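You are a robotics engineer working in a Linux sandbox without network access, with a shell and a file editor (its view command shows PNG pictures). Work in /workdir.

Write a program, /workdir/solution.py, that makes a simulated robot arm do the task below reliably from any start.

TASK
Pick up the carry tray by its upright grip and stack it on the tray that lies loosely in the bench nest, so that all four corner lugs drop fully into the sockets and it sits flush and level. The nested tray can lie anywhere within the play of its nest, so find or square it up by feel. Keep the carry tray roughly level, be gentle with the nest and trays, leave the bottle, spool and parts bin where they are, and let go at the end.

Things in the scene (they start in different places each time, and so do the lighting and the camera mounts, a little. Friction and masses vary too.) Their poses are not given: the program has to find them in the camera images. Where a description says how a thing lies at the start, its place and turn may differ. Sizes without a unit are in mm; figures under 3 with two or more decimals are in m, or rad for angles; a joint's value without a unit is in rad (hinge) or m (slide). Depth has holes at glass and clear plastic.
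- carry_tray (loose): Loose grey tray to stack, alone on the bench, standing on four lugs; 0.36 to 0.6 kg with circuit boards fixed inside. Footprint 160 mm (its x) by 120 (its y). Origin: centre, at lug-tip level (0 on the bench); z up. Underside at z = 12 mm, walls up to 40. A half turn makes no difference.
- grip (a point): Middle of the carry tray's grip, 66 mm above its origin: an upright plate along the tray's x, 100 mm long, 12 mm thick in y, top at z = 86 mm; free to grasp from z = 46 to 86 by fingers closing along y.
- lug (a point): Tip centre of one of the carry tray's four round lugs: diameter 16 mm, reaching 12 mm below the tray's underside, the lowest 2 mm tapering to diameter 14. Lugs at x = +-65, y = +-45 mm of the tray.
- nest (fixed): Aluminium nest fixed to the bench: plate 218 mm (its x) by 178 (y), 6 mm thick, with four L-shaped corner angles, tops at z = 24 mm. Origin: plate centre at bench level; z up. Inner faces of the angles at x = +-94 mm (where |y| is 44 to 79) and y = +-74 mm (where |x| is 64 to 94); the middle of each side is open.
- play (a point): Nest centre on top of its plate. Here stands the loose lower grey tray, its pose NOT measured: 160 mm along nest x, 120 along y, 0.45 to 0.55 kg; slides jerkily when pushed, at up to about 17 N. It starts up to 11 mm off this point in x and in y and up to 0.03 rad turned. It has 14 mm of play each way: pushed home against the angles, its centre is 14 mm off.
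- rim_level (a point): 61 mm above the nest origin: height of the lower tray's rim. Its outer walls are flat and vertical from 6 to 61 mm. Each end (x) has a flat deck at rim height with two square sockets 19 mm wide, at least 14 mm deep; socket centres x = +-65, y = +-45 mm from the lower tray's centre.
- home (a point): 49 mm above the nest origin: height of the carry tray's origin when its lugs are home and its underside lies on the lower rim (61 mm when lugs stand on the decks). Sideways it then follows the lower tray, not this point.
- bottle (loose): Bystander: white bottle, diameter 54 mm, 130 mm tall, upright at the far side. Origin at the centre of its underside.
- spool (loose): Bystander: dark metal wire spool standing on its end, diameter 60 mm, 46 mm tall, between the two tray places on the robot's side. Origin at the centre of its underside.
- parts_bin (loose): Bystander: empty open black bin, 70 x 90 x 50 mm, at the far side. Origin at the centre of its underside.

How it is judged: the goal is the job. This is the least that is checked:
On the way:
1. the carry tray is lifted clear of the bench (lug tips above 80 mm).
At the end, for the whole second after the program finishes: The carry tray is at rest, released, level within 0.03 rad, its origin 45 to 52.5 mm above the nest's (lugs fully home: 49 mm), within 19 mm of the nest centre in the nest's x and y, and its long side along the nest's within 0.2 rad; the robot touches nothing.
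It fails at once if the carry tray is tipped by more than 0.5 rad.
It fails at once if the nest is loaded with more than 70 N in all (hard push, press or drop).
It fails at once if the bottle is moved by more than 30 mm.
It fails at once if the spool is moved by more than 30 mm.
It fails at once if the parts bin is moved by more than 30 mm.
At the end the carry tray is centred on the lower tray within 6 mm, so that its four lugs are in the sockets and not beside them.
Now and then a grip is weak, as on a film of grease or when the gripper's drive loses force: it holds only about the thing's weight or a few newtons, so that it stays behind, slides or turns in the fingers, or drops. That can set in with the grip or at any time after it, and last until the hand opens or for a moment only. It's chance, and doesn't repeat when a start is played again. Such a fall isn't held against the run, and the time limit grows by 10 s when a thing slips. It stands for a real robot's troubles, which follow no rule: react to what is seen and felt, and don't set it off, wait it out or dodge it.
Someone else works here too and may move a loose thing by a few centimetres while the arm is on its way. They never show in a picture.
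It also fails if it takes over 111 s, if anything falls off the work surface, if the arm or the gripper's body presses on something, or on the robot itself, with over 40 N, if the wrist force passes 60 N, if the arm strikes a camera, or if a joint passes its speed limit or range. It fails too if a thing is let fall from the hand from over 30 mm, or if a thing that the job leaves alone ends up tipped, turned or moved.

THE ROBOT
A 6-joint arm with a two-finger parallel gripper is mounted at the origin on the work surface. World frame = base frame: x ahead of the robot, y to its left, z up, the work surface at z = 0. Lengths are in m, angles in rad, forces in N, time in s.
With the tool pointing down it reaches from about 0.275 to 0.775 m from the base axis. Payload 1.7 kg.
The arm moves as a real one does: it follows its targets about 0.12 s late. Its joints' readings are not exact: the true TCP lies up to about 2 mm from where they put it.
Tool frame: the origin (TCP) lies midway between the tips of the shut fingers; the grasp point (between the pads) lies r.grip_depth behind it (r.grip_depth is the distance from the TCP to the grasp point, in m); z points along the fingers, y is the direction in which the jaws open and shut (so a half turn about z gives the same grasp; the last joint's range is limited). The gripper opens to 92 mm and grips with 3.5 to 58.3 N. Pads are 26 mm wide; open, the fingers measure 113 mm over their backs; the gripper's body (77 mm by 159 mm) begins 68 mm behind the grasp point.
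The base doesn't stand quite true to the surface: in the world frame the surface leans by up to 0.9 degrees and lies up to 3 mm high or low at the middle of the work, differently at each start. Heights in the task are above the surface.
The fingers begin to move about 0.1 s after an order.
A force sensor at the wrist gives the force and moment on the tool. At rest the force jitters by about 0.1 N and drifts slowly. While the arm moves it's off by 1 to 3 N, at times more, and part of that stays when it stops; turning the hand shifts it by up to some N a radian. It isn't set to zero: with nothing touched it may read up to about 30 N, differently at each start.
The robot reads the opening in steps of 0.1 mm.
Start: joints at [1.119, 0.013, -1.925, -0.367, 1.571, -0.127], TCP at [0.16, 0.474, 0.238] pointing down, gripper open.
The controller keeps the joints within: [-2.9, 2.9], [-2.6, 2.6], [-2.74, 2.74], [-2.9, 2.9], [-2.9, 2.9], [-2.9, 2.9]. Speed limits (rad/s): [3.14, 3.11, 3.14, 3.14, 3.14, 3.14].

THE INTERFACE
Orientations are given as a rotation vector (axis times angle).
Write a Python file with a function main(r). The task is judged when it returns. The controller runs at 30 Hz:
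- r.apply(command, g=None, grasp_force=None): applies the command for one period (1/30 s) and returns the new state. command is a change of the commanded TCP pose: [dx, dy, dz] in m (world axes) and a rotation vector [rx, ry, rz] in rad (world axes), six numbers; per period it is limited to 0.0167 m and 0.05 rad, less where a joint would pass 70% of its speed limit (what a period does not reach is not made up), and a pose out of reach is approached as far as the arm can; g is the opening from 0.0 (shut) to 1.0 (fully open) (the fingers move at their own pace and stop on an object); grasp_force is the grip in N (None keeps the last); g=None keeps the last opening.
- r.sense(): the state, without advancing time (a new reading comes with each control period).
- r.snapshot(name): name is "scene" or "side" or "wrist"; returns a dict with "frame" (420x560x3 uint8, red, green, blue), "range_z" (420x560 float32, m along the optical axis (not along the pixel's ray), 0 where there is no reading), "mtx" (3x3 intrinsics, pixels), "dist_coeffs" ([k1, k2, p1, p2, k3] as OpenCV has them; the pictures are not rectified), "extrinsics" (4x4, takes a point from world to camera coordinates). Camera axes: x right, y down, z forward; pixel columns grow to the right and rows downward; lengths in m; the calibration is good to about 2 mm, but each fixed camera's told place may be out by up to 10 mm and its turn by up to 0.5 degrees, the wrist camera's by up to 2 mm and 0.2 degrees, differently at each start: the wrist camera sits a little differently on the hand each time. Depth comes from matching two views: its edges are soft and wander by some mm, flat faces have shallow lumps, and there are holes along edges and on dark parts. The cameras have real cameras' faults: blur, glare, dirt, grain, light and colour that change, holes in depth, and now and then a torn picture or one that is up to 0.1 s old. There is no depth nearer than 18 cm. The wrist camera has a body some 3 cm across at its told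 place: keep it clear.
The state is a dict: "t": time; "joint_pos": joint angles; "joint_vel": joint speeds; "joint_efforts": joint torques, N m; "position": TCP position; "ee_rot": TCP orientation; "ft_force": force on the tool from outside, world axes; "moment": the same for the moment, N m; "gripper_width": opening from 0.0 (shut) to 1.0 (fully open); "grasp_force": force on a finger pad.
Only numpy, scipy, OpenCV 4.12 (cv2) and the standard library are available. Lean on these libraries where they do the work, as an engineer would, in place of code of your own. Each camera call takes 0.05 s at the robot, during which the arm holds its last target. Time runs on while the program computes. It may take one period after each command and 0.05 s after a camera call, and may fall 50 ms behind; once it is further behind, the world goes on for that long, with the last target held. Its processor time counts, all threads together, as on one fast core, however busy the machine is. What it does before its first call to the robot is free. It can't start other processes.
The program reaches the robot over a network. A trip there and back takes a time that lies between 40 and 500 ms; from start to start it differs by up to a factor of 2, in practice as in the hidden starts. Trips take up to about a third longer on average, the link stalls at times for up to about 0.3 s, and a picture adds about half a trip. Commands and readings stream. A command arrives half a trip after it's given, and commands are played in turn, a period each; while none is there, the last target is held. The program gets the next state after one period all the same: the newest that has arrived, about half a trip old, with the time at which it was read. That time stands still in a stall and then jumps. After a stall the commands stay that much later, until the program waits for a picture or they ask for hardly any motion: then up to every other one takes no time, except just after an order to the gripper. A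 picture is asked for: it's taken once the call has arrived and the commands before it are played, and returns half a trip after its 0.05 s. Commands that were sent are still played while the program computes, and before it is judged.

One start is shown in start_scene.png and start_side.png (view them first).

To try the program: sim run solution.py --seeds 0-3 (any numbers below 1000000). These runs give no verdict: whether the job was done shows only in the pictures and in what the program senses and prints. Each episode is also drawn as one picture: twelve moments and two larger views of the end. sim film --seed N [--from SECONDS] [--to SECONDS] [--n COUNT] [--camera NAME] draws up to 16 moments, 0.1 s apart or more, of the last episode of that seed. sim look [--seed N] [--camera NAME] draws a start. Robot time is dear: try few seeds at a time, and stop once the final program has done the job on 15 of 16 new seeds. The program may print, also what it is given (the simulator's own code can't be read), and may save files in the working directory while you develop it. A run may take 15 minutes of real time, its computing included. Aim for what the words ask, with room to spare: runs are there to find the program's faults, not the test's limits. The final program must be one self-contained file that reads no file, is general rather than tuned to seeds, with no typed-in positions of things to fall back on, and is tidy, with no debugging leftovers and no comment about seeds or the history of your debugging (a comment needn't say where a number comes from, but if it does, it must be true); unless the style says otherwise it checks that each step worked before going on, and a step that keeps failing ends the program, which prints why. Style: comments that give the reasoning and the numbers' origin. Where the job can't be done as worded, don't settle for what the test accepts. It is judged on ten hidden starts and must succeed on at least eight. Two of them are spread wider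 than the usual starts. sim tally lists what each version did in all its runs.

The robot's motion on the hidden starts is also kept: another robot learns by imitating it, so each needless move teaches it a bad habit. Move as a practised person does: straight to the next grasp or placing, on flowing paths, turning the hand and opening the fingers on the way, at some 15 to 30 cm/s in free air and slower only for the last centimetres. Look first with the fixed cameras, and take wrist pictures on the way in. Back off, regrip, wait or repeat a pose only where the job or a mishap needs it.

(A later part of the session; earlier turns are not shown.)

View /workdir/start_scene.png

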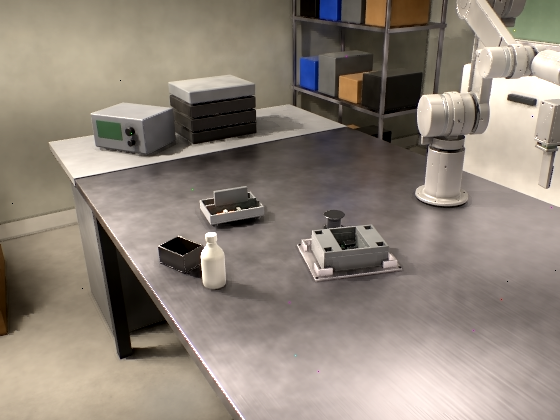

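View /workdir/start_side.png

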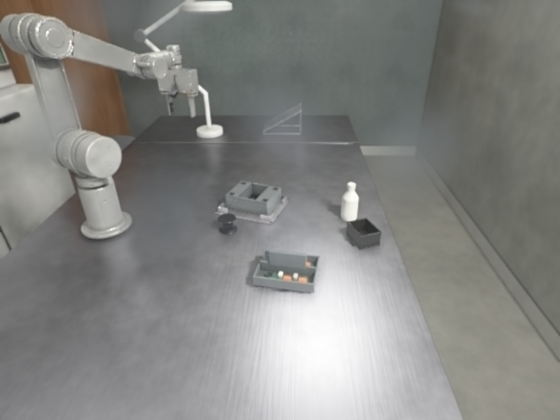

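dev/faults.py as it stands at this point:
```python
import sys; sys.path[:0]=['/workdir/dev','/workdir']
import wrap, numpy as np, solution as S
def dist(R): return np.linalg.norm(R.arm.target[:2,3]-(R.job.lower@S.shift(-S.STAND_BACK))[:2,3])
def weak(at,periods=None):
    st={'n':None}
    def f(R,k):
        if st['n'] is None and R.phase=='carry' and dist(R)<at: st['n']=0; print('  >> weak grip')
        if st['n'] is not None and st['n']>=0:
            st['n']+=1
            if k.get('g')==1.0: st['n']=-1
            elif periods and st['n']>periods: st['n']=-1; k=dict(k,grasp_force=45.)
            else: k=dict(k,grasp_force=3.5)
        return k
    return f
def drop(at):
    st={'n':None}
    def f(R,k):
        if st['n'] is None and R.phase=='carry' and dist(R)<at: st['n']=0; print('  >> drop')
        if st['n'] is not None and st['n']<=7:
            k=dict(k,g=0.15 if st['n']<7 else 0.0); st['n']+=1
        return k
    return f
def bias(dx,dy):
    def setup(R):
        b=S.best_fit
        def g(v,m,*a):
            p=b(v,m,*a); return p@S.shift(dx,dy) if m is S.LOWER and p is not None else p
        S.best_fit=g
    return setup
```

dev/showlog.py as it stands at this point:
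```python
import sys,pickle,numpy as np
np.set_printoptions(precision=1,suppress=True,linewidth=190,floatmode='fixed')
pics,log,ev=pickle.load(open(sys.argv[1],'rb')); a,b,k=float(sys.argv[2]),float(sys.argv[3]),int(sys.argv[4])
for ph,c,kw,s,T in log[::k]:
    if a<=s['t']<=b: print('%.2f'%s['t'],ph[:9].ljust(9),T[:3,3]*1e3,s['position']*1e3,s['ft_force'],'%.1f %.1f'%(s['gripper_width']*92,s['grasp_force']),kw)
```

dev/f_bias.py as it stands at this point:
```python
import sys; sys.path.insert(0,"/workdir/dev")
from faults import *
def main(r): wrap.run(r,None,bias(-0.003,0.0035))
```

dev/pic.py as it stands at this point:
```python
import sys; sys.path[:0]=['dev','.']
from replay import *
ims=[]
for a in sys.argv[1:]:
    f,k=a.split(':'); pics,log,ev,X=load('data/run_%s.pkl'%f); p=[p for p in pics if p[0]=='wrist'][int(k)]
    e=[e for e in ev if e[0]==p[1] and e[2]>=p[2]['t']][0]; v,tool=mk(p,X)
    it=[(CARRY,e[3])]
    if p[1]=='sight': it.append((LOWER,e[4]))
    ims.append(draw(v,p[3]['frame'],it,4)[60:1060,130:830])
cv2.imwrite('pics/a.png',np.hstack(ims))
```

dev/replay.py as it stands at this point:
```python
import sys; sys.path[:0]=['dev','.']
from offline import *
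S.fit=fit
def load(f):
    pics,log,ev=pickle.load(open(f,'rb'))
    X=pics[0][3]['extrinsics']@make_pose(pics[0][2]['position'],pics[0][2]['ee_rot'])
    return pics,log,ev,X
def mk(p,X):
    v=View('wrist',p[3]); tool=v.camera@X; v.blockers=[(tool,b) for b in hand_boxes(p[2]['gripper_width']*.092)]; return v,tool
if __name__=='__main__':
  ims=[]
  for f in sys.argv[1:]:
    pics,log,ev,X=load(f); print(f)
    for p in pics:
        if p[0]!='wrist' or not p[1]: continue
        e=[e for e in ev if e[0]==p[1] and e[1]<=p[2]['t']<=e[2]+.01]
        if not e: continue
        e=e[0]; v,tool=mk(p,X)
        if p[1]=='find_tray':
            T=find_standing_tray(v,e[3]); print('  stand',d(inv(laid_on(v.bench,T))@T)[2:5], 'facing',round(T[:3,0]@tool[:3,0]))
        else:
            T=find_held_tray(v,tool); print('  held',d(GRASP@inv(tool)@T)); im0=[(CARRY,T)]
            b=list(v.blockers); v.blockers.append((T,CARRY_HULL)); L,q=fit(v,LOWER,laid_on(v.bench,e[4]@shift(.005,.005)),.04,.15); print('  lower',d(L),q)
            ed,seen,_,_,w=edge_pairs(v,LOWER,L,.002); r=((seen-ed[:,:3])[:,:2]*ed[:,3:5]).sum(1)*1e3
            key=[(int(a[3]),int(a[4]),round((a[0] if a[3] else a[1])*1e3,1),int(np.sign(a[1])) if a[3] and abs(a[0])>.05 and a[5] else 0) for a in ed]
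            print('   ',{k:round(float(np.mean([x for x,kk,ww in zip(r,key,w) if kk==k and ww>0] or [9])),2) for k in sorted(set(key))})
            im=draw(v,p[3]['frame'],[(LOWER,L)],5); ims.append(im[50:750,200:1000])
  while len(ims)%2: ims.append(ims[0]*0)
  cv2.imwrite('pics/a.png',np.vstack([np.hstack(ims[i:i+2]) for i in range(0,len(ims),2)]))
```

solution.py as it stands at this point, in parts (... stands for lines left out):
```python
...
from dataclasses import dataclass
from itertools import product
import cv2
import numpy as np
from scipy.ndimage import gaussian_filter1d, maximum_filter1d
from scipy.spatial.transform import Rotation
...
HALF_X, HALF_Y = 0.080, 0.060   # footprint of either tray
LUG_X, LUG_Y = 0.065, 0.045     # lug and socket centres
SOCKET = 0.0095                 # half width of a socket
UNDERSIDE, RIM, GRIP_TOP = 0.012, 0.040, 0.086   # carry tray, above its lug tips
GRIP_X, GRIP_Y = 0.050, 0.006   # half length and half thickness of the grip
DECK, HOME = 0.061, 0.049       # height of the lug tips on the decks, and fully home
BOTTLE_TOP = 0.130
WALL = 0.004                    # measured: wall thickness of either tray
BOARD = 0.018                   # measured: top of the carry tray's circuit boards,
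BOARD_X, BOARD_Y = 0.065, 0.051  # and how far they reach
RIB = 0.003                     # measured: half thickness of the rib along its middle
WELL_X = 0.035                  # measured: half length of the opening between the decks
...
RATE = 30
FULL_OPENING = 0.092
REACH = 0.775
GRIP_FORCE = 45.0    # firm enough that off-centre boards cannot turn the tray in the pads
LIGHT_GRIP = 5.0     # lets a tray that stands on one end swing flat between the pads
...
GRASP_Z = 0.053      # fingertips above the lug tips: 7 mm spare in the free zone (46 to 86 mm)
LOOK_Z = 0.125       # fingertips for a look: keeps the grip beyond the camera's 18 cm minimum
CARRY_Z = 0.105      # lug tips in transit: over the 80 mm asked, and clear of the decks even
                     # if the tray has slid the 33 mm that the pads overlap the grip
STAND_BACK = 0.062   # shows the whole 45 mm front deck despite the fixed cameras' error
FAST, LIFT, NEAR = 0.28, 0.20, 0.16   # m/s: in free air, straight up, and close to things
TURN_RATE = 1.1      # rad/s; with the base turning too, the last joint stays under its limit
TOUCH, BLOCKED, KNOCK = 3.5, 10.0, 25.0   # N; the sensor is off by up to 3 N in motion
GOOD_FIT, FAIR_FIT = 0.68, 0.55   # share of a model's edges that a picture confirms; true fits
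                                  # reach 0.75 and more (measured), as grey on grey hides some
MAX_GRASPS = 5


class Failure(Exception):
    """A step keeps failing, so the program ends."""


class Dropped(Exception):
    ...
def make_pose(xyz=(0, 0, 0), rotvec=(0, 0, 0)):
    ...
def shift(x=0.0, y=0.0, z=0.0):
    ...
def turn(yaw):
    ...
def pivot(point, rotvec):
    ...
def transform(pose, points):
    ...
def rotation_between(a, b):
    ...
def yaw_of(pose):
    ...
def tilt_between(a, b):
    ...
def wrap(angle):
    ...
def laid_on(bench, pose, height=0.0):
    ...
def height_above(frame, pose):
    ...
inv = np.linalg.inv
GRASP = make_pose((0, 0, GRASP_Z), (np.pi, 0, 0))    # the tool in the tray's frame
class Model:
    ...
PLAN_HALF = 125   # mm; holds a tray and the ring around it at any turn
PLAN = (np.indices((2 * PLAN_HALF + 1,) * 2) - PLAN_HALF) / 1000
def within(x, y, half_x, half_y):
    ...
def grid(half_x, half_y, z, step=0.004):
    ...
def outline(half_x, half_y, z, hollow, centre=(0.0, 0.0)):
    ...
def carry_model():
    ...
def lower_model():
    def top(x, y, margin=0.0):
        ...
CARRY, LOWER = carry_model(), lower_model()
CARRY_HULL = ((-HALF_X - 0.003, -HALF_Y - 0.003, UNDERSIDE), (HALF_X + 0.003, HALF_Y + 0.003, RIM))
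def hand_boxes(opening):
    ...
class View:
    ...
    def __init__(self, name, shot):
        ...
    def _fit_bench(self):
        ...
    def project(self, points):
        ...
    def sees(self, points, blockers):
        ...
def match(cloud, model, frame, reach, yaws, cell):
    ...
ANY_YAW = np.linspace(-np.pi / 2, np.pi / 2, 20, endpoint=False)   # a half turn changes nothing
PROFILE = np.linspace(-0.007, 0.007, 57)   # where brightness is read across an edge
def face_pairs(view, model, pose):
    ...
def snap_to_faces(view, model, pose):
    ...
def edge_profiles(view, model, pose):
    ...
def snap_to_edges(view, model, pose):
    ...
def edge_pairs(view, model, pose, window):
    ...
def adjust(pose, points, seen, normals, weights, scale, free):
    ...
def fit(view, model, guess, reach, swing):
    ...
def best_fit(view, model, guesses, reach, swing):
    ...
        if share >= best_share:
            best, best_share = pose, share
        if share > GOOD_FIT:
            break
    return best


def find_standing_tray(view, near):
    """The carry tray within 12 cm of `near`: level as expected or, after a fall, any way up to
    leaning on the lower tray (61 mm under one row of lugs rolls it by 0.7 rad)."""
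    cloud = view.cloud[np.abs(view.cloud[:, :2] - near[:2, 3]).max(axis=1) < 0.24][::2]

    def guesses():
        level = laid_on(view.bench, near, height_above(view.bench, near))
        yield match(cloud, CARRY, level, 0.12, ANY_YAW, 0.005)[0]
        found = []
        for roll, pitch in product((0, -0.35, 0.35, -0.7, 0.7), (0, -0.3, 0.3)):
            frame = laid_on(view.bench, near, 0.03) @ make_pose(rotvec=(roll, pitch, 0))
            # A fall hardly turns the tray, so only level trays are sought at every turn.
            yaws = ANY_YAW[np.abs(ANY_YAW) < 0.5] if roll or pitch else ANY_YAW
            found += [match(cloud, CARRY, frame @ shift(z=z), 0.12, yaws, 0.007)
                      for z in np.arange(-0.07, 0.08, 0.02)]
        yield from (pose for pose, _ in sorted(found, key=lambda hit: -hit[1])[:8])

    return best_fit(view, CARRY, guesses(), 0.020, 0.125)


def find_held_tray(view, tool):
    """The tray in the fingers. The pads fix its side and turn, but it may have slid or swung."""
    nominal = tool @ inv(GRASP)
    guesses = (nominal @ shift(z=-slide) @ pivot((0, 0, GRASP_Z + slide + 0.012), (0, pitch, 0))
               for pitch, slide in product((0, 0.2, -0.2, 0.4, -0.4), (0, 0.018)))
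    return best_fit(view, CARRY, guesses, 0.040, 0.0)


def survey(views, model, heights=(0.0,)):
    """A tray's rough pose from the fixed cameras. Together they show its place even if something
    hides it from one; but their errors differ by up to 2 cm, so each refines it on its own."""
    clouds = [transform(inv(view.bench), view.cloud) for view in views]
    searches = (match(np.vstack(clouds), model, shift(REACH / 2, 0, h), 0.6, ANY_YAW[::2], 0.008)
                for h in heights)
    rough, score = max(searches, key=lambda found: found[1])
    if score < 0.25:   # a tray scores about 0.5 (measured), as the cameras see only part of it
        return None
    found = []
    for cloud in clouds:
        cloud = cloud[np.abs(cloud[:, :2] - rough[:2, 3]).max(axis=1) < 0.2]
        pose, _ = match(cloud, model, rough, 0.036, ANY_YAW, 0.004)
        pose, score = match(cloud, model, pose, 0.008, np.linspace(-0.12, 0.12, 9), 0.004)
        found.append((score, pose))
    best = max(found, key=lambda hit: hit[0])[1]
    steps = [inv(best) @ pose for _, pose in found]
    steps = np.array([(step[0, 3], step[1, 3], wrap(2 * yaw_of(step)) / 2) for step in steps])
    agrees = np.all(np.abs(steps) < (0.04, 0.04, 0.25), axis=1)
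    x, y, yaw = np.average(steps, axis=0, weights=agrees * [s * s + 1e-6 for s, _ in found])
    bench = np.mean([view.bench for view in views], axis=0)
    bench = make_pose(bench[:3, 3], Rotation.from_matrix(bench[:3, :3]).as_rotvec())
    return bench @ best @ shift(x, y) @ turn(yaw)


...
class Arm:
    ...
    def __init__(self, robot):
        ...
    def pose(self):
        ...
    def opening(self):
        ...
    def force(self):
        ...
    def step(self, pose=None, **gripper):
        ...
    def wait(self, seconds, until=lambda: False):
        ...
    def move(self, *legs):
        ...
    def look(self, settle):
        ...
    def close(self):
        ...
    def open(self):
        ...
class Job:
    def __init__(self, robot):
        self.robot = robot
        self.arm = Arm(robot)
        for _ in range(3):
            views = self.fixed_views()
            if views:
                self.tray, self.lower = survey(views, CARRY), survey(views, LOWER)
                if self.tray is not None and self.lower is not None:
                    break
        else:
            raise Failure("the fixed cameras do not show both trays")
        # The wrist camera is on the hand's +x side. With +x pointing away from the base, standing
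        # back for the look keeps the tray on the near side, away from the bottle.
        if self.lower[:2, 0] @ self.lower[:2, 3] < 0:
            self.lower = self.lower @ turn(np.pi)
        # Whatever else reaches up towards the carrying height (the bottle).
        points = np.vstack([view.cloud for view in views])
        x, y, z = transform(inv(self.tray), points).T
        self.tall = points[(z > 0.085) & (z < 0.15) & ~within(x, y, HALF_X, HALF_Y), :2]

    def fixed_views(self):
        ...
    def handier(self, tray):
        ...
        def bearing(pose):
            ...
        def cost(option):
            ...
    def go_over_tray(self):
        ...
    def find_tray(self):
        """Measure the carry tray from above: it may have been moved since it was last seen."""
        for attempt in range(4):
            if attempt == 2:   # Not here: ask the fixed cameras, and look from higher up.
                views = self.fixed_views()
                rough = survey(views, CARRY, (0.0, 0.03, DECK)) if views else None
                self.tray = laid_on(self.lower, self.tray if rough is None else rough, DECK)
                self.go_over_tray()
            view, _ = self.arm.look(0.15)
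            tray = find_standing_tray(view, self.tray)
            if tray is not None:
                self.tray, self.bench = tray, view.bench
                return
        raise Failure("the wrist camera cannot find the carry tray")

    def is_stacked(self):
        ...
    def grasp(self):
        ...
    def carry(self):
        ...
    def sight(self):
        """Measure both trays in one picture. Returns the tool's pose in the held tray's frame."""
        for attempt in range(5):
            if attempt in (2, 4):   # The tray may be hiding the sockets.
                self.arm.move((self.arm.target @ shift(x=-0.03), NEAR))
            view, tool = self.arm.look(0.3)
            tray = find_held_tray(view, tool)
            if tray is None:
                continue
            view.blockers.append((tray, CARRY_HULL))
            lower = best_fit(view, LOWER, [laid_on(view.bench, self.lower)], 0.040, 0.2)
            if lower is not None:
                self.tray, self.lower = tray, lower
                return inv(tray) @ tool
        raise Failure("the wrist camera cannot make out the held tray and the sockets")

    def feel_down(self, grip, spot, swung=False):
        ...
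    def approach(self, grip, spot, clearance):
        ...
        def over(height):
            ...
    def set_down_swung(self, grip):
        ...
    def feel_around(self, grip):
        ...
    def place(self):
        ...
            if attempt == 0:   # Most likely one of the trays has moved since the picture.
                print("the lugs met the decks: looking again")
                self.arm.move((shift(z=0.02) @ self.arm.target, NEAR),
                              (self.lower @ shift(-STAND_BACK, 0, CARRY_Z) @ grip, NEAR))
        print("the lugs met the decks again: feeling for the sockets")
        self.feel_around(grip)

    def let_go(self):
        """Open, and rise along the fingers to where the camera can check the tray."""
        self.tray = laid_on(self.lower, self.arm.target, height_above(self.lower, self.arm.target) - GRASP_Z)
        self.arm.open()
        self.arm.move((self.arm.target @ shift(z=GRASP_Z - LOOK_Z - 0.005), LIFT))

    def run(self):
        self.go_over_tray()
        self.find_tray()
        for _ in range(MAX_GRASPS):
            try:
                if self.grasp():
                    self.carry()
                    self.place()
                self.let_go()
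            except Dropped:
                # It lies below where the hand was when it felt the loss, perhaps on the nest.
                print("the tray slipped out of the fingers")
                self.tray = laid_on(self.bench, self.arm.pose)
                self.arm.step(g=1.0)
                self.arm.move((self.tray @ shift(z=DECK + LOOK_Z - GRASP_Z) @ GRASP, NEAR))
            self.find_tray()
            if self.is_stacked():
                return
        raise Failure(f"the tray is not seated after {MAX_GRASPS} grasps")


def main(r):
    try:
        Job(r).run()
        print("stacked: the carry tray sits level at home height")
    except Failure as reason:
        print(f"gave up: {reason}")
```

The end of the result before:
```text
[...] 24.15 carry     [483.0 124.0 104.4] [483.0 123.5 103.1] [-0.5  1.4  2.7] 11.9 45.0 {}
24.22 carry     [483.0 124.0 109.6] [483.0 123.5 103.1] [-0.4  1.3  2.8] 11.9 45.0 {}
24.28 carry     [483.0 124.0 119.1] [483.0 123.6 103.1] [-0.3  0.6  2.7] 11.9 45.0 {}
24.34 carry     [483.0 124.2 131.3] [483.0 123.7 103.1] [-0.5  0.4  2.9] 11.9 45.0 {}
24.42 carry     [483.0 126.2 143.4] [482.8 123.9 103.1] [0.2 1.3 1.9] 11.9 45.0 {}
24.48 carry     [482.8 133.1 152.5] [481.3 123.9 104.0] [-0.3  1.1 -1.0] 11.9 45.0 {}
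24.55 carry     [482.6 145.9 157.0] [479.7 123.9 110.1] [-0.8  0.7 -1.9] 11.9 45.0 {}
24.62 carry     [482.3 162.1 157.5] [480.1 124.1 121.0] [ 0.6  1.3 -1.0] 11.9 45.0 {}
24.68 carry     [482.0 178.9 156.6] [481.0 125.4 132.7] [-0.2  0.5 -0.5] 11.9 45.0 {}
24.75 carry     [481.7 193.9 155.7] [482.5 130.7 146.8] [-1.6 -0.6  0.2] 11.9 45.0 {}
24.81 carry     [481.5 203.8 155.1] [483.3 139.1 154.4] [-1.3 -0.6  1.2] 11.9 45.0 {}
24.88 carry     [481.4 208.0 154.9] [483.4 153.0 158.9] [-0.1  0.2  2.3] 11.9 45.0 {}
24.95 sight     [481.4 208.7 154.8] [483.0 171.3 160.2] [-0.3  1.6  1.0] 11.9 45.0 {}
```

```bash
cd /workdir; python3 - <<'E'
s=open('solution.py').read()
def rep(a,b):
    global s
    assert s.count(a)==1,a
    s=s.replace(a,b)
def between(a,b,new):
    global s
    i=s.index(a); j=s.index(b,i); s=s[:i]+new+s[j:]
rep("MAX_GRASPS = 5","MAX_GRASPS = 8       # a round takes 5 to 12 s, so this many fit in the time allowed")
rep("def find_standing_tray(view, near):","def find_standing_tray(view, near, height):")
rep('''level as expected or, after a fall, any way up to
    leaning on the lower tray (61 mm under one row of lugs rolls it by 0.7 rad)."""''','''level at the expected `height` or, after a fall,
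    any way up to leaning on the lower tray (61 mm under one row of lugs rolls it by 0.7 rad)."""''')
rep('''        level = laid_on(view.bench, near, height_above(view.bench, near))
        yield match(cloud, CARRY, level, 0.12, ANY_YAW, 0.005)[0]''','''        yield match(cloud, CARRY, laid_on(view.bench, near, height), 0.12, ANY_YAW, 0.005)[0]''')
rep("find_standing_tray(view, self.tray)","find_standing_tray(view, self.tray, height_above(self.bench, self.tray))")
between("    bench = np.mean([view.bench","\n\n# ------",'''    return mean_bench(views) @ best @ shift(x, y) @ turn(yaw)
''')
rep("def survey(",'''def mean_bench(views):
    bench = np.mean([view.bench for view in views], axis=0)
    return make_pose(bench[:3, 3], Rotation.from_matrix(bench[:3, :3]).as_rotvec())


def survey(''')
rep('''        # The wrist camera is on the hand's +x side.''','''        self.bench = mean_bench(views)
        # The wrist camera is on the hand's +x side.''')
rep("self.tray, self.lower = tray, lower","self.tray, self.lower, self.bench = tray, lower, view.bench")
rep("self.tray = laid_on(self.lower, self.tray if rough is None else rough, DECK)","self.tray = laid_on(self.bench, self.tray if rough is None else rough, DECK)")
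between("    def let_go(","def main(",'''    def let_go(self):
        """Open, and rise along the fingers to where the camera can check the tray."""
        below = self.arm.target @ inv(GRASP)
        self.tray = laid_on(self.bench, below, height_above(self.bench, below))
        self.arm.open()
        self.arm.move((self.arm.target @ shift(z=GRASP_Z - LOOK_Z - 0.005), LIFT))

    def go_back_for_tray(self):
        """The tray lies about below where the hand was when it felt the loss."""
        print("the tray slipped out of the fingers")
        self.arm.step(g=1.0)
        below = laid_on(self.bench, self.arm.pose)
        if self.near_pick_up(below):
            self.go_over_tray()
        else:   # It may have come down on the lower tray or the spool, so stay high.
            self.tray = below
            self.arm.move((below @ shift(z=DECK + LOOK_Z - GRASP_Z) @ GRASP, NEAR))

    def near_pick_up(self, pose):
        return self.lifting and np.linalg.norm(pose[:2, 3] - self.tray[:2, 3]) < 0.02

    def run(self):
        self.go_over_tray()
        self.find_tray()
        for _ in range(MAX_GRASPS):
            try:
                if self.grasp():
                    self.carry()
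                    self.place()
                self.let_go()
            except Dropped:
                self.go_back_for_tray()
            self.find_tray()
            if self.is_stacked():
                return
        raise Failure(f"the tray is not seated after {MAX_GRASPS} grasps")


''')
# simpler: remember the pick-up pose explicitly
rep('''        if self.near_pick_up(below):
            self.go_over_tray()''','''        if np.linalg.norm(below[:2, 3] - picked_at[:2, 3]) < 0.02:   # It stayed behind.
            self.tray = picked_at
            self.go_over_tray()''')
between("    def near_pick_up","    def run","")
rep("def go_back_for_tray(self):","def go_back_for_tray(self, picked_at):")
rep("self.go_back_for_tray()","self.go_back_for_tray(picked_at)")
rep("            try:\n                if self.grasp","            picked_at = self.tray\n            try:\n                if self.grasp")
open('solution.py','w').write(s)
E
sed -i 's/find_standing_tray(v,e\[3\])/find_standing_tray(v,e[3],height_above(v.bench,e[3]))/' dev/replay.py
cat >> dev/faults.py <<'E'
def offgrasp(dx):
    def setup(R):
        g0=S.Job.grasp; st={'n':0}
        def g(self):
            if st['n']==0: self.tray=self.handier(self.tray)@S.shift(dx)
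            st['n']+=1; return g0(self)
        S.Job.grasp=g
    return setup
E
mk(){ printf 'import sys; sys.path.insert(0,"/workdir/dev")\nfrom faults import *\ndef main(r): wrap.run(r,%s)\n' "$2" > dev/$1.py; }
mk f_sw1 'weak(0.25),offgrasp(0.025)'; mk f_sw2 'weak(0.25,20),offgrasp(-0.028)'
python3 - <<'E'
import pickle,numpy as np
for f,t in (('2130058159',3.4),('2324545767',2.8),('2552059310',2.9),('2583620284',4.7)):
    pics,log,ev=pickle.load(open('data/run_%s.pkl'%f,'rb')); T=[e for e in ev if e[0]=='find_tray'][0][3]
    s=min((l[3] for l in log),key=lambda s:abs(s['t']-t)); print('TCP to tray when it was moved',np.round(s['position']-T[:3,3],3))
E
sim run dev/f_sw1.py --seeds 10 & sim run dev/f_sw2.py --seeds 11; wait
```

```text
TCP to tray when it was moved [-0.074  0.114  0.172]
TCP to tray when it was moved [-0.14   0.148  0.197]
TCP to tray when it was moved [-0.059  0.062  0.174]
TCP to tray when it was moved [-0.05   0.07   0.172]
seed 10: ran (18.97 s, 0.57 s of it while the program computed)
  peaks (forces smoothed over 0.04 s; joint_speed as a share of its limit): {'wrist_N': 6.34, 'joint_speed': 0.26}
  printed:
        fit C [ 497.47 -289.68   -0.51   -2.93   11.61 -727.27] 0.85
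      5.2 find_tray tray [ 497.47 -289.68   -0.51   -2.93   11.61 -727.27] vs prior [ 8.   -7.79 -1.87] h 0.3 tilt 0.003 rel lower [ -29.92 -458.38 -445.2 ]
    the tray slipped out of the fingers
        fit C [ 497.9  -289.31   -0.63   -0.44   13.19 -727.44] 0.79
      8.6 find_tray tray [ 497.9  -289.31   -0.63   -0.44   13.19 -727.44] vs prior [-22.47   0.6   -0.04] h 0.4 tilt 0.002 rel lower [ -29.61 -457.91 -445.37]
      >> weak grip
     13.5 sight held [-0.14  0.63 -8.61  2.59 -1.33  0.65] lower vs prior [ 1.31 -9.97 -4.45 45.41]
     16.0 feel_down True pose [ 0.86  0.44 49.58  0.61 -3.43  0.02] maxF [1.96 0.81 6.07]
     17.5 find_tray tray [ 653.56  132.4    49.32    4.46   14.4  -236.78] vs prior [0.52 1.26 0.48] h 49.4 tilt 0.004 rel lower [ 0.68  0.65 -0.18]
    stacked: the carry tray sits level at home height
    /workdir/data/run_2664499542.pkl
seed 10 drawn, picture: /workdir/pics/film_20_10.png
1 run
seed 11: ran (24.19 s, 3.29 s of it while the program computed)
  peaks (forces smoothed over 0.04 s; joint_speed as a share of its limit): {'wrist_N': 25.38, 'joint_speed': 0.27}
  printed:
        fit C [ 542.72 -231.15   -1.11   -7.22   -3.03  175.67] 0.84
      5.5 find_tray tray [ 542.72 -231.15   -1.11   -7.22   -3.03  175.67] vs prior [ -4.36   0.49 -23.06] h 0.0 tilt 0.002 rel lower [  41.54 -421.31  519.82]
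      >> weak grip
        fit C [ 540.41  163.08  105.51 -220.73  -11.93 -367.91] 0.0
        fit C [ 567.29  161.28   92.55   -3.36  -41.09 -293.23] 0.0
        fit C [ 530.48  159.37  103.37 -182.24  -70.97 -291.37] 0.0
        fit C [ 580.19  171.01  100.99   22.23  384.26 -414.4 ] 0.0
        fit C [ 535.94  159.86  101.55 -230.63 -101.78 -336.64] 0.0
        fit C [ 577.83  167.17   98.14   89.86 -188.7  -335.53] 0.0
        fit C [ 577.65  148.33  101.56   16.62  345.07 -298.14] 0.0
        fit C [ 579.21  158.37   96.41   11.28  353.71 -351.28] 0.0
        fit C [ 557.38  160.23  100.49  -32.57 -311.34 -319.04] 0.0
        fit C [ 558.84  184.81  103.82  210.69  -39.99 -402.42] 0.0
        fit C [ 525.05  171.52  156.12  167.44  453.68 -300.08] 0.0
        fit C [ 572.88  177.7   101.17   35.86   94.08 -392.06] 0.0
        fit C [ 532.    155.84  102.25 -202.17  -84.56 -267.76] 0.0
        fit C [ 565.15  173.81  102.74  -40.24  361.24 -430.85] 0.0
        fit C [ 549.01  166.87   99.38  -48.03 -250.73 -400.61] 0.0
        fit C [ 572.54  179.21  103.62  115.31   18.24 -382.84] 0.0
        fit C [ 576.45  147.33  104.17  -15.83  482.39 -318.82] 0.0
        fit C [ 546.59  237.62   71.2  -241.96  651.25 -425.97] 0.0
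        fit C [ 562.29  160.85  102.03  -33.17 -313.93 -360.67] 0.0
        fit C [ 560.58  179.18  100.25  149.21  -84.25 -398.9 ] 0.0
        fit C [ 556.19  154.95   87.81 -394.3   410.57 -422.77] 0.34
        fit C [ 569.62  153.98   91.98 -132.46  422.92 -384.12] 0.0
        fit C [ 566.17  166.73   84.63  -70.96  188.19 -443.25] 0.0
        fit C [ 570.49  159.36   90.42 -122.26  348.05 -394.3 ] 0.0
        fit C [ 521.58  183.1    86.33 -532.    -56.09 -531.34] 0.0
        fit C [ 571.86  153.13   77.54   25.33  155.3  -334.6 ] 0.0
        fit C [ 552.12  169.19   83.42 -442.86  455.19 -352.54] 0.0
        fit C [ 550.79  258.04   90.89 -432.21  917.57 -675.46] 0.0
        fit C [ 639.5   223.97  138.92  428.34 -973.3  -408.6 ] 0.0
        fit C [ 533.94  189.38   86.21   -3.21 -175.97 -386.21] 0.0
        fit C [ 551.38  157.59   90.21 -364.98  413.46 -388.76] 0.37
        fit C [ 572.39  162.27   87.98  -95.42  310.9  -363.66] 0.0
        fit C [ 556.09  157.54   87.33 -389.42  393.2  -431.5 ] 0.37
        fit C [ 568.04  164.56   76.02   78.16  139.77 -387.13] 0.0
        fit C [ 539.19  218.9    47.26 -645.02 -165.99  -90.25] 0.0
        fit C [ 560.01  151.89   86.46 -362.21  425.62 -363.38] 0.24
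        fit C [ 544.08  154.98   91.91 -528.4   504.77 -379.11] 0.0
        fit C [ 514.83  185.17  118.   -297.86  356.39 -401.72] 0.0
        fit C [ 545.76  182.27  103.04   71.76 -393.25 -454.1 ] 0.0
        fit C [ 531.52  190.82   87.4   -54.67  -84.54 -432.85] 0.0
     16.6 sight held [ 14.64  -3.69 -33.83 -25.84 326.49 -18.63] lower vs prior [-15.83  18.96  -4.13  24.67]
    the tray has swung in the fingers: setting it down
     19.7 feel_down True pose [-0.78  0.54 51.75  1.61  1.81  0.04] maxF [10.95  4.16  9.37]
        fit C [ 428.66  160.67   68.46   -5.53   -6.28 -234.14] 0.0
        fit C [ 638.81  202.06   46.31   -3.74   -2.48 -327.71] 0.6
        fit C [ 662.54  193.96   46.09   -4.21   12.74 -328.23] 0.44
     21.3 find_tray tray [ 625.72  206.48   46.32   -4.66   -7.22 -327.43] vs prior [ 33.63  -3.29 -18.29] h 48.9 tilt 0.001 rel lower [-11.84  -0.23  -7.95]
    stacked: the carry tray sits level at home height
    /workdir/data/run_2671446653.pkl
seed 11 drawn, picture: /workdir/pics/film_19_11.png
1 run
```

```bash
cd /workdir; python3 - <<'E'
import sys,glob; sys.path[:0]=['dev','.']
from replay import *
pics,log,ev,X=load('data/run_2671446653.pkl')
ps=[p for p in pics if p[0]=='wrist'][2:]
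ims=[np.vstack([cv2.resize(x[20:330,180:380],None,fx=1.6,fy=1.6) for x in (p[3]['frame'][...,::-1],hmap(p[3],.17))]) for p in ps]
cv2.imwrite('pics/a.png',np.hstack(ims)); print([round(p[2]['t'],1) for p in ps])
E
python3 dev/showlog.py data/run_2671446653.pkl 16.5 20.5 3
```

View /workdir/pics/a.png

View /workdir/pics/film_19_11.png

```text
[10.2, 11.7, 13.2, 14.3, 15.9, 21.3]
16.52 sight     [533.8 214.6 162.6] [530.7 222.0 158.3] [-2.9  1.8 -7.4] 11.4 45.0 {}
16.69 approach  [530.6 222.0 158.3] [530.6 222.0 158.3] [-2.9  1.8 -7.3] 11.4 45.0 {}
16.79 approach  [531.9 221.9 158.6] [530.6 222.0 158.3] [-3.1  1.8 -7.3] 11.4 45.0 {}
16.89 approach  [539.1 221.6 160.5] [530.6 222.0 158.3] [-3.0  1.8 -7.3] 11.4 45.0 {}
16.99 approach  [552.5 221.1 163.9] [530.6 222.0 158.3] [-2.9  1.9 -7.2] 11.4 45.0 {}
17.09 approach  [567.0 220.5 167.7] [531.8 222.3 159.2] [-4.5  1.4 -8.0] 11.4 45.0 {}
17.19 approach  [581.2 220.0 170.8] [538.9 223.5 161.7] [-7.0 -0.2 -7.8] 11.4 45.4 {}
17.29 approach  [590.9 219.6 170.3] [552.3 223.2 165.1] [-6.6 -0.9 -7.0] 11.6 45.8 {}
17.39 approach  [593.7 219.4 165.7] [566.1 222.6 168.4] [-7.1 -1.9 -7.0] 11.7 45.7 {}
17.49 approach  [593.8 219.4 161.7] [580.7 223.4 172.8] [-3.2  1.9 -6.0] 11.6 44.5 {}
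17.59 approach  [593.8 219.4 160.6] [590.5 223.0 172.5] [-2.2  3.1 -5.7] 11.6 44.4 {}
17.69 feel_down [593.8 219.4 159.1] [592.2 221.6 166.0] [-7.0  0.9 -5.4] 11.6 44.4 {}
17.79 feel_down [593.8 219.4 156.6] [593.5 221.1 163.1] [-6.0  2.5 -2.2] 11.4 44.4 {}
17.89 feel_down [593.8 219.3 154.9] [594.0 220.6 162.6] [-7.0  2.3 -1.5] 11.4 44.4 {}
17.98 feel_down [593.8 219.3 152.4] [594.4 220.3 161.6] [-7.2  2.0 -0.4] 11.4 44.4 {}
18.09 feel_down [593.8 219.3 149.9] [594.1 219.8 157.9] [-8.2  2.9 -1.5] 12.2 5.0 {}
18.19 feel_down [593.8 219.3 147.4] [593.3 219.5 154.0] [-6.3  2.7 -3.5] 12.1 5.0 {}
18.27 feel_down [593.8 219.3 144.9] [593.5 219.5 152.3] [-6.2  3.1 -3.0] 12.1 5.1 {}
18.39 feel_down [593.9 219.3 142.4] [593.8 219.5 149.8] [-6.1  2.8 -2.9] 12.1 5.1 {}
18.49 feel_down [593.9 219.2 139.9] [593.7 219.4 147.2] [-6.1  3.2 -3.3] 12.1 5.1 {}
18.59 feel_down [593.9 219.2 137.4] [593.7 219.3 144.6] [-6.3  3.1 -3.1] 12.1 5.1 {}
18.69 feel_down [593.9 219.2 134.9] [593.7 219.3 142.1] [-6.0  2.7 -3.5] 12.1 5.0 {}
18.79 feel_down [593.9 219.2 132.8] [593.8 219.3 139.6] [-6.1  3.2 -3.5] 12.1 5.0 {}
18.88 feel_down [593.9 219.2 131.8] [593.7 219.5 137.4] [-8.8  5.4 -0.6] 12.1 5.1 {}
18.99 feel_down [593.9 219.2 131.2] [593.6 219.7 135.0] [-13.2   5.1   1.5] 12.1 5.1 {}
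19.09 feel_down [593.9 219.2 130.9] [593.5 219.7 133.0] [-13.1   5.6   1.1] 12.2 5.1 {}
19.19 feel_down [593.9 219.2 129.7] [593.5 219.7 131.8] [-13.1   5.9   1.6] 12.2 5.1 {}
19.29 feel_down [593.9 219.2 127.3] [593.5 219.7 131.3] [-13.1   5.6   1.4] 12.2 5.1 {}
19.39 feel_down [593.9 219.1 125.3] [593.6 219.8 131.0] [-13.5   5.4   1.5] 12.2 5.1 {}
19.48 feel_down [593.9 219.1 124.1] [593.7 219.8 130.1] [-13.8   4.9   1.7] 12.2 5.1 {}
19.59 feel_down [593.9 219.1 123.0] [593.6 219.8 127.6] [-12.9   5.2   1.0] 12.2 5.1 {}
19.68 feel_down [593.9 219.1 121.9] [593.5 219.7 125.5] [-12.6   5.9   0.5] 12.2 5.0 {}
19.79 let_go    [593.9 219.1 121.6] [593.4 219.8 124.0] [-12.7   5.8   0.8] 12.2 5.0 {}
19.88 let_go    [593.9 219.1 121.6] [593.5 219.8 123.1] [-13.2   5.4   0.9] 12.3 5.0 {}
19.99 let_go    [593.9 219.1 121.6] [593.5 219.8 122.6] [-25.6   3.2  12.3] 11.7 45.1 {}
20.09 let_go    [593.9 219.1 121.6] [594.3 219.3 122.5] [-3.9  2.6 -2.5] 24.4 0.0 {}
20.19 let_go    [593.9 219.1 122.1] [594.2 219.2 121.8] [-3.7  2.6 -2.6] 49.3 0.0 {}
20.28 let_go    [593.9 219.0 128.5] [594.2 219.1 121.7] [-3.9  2.7 -2.5] 73.6 0.0 {}
20.39 let_go    [593.7 218.7 144.2] [594.2 219.1 121.7] [-3.9  2.8 -2.9] 89.9 0.0 {}
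20.49 let_go    [593.5 218.4 163.3] [593.8 218.9 121.3] [-3.7  3.1 -2.3] 91.8 0.0 {}
```

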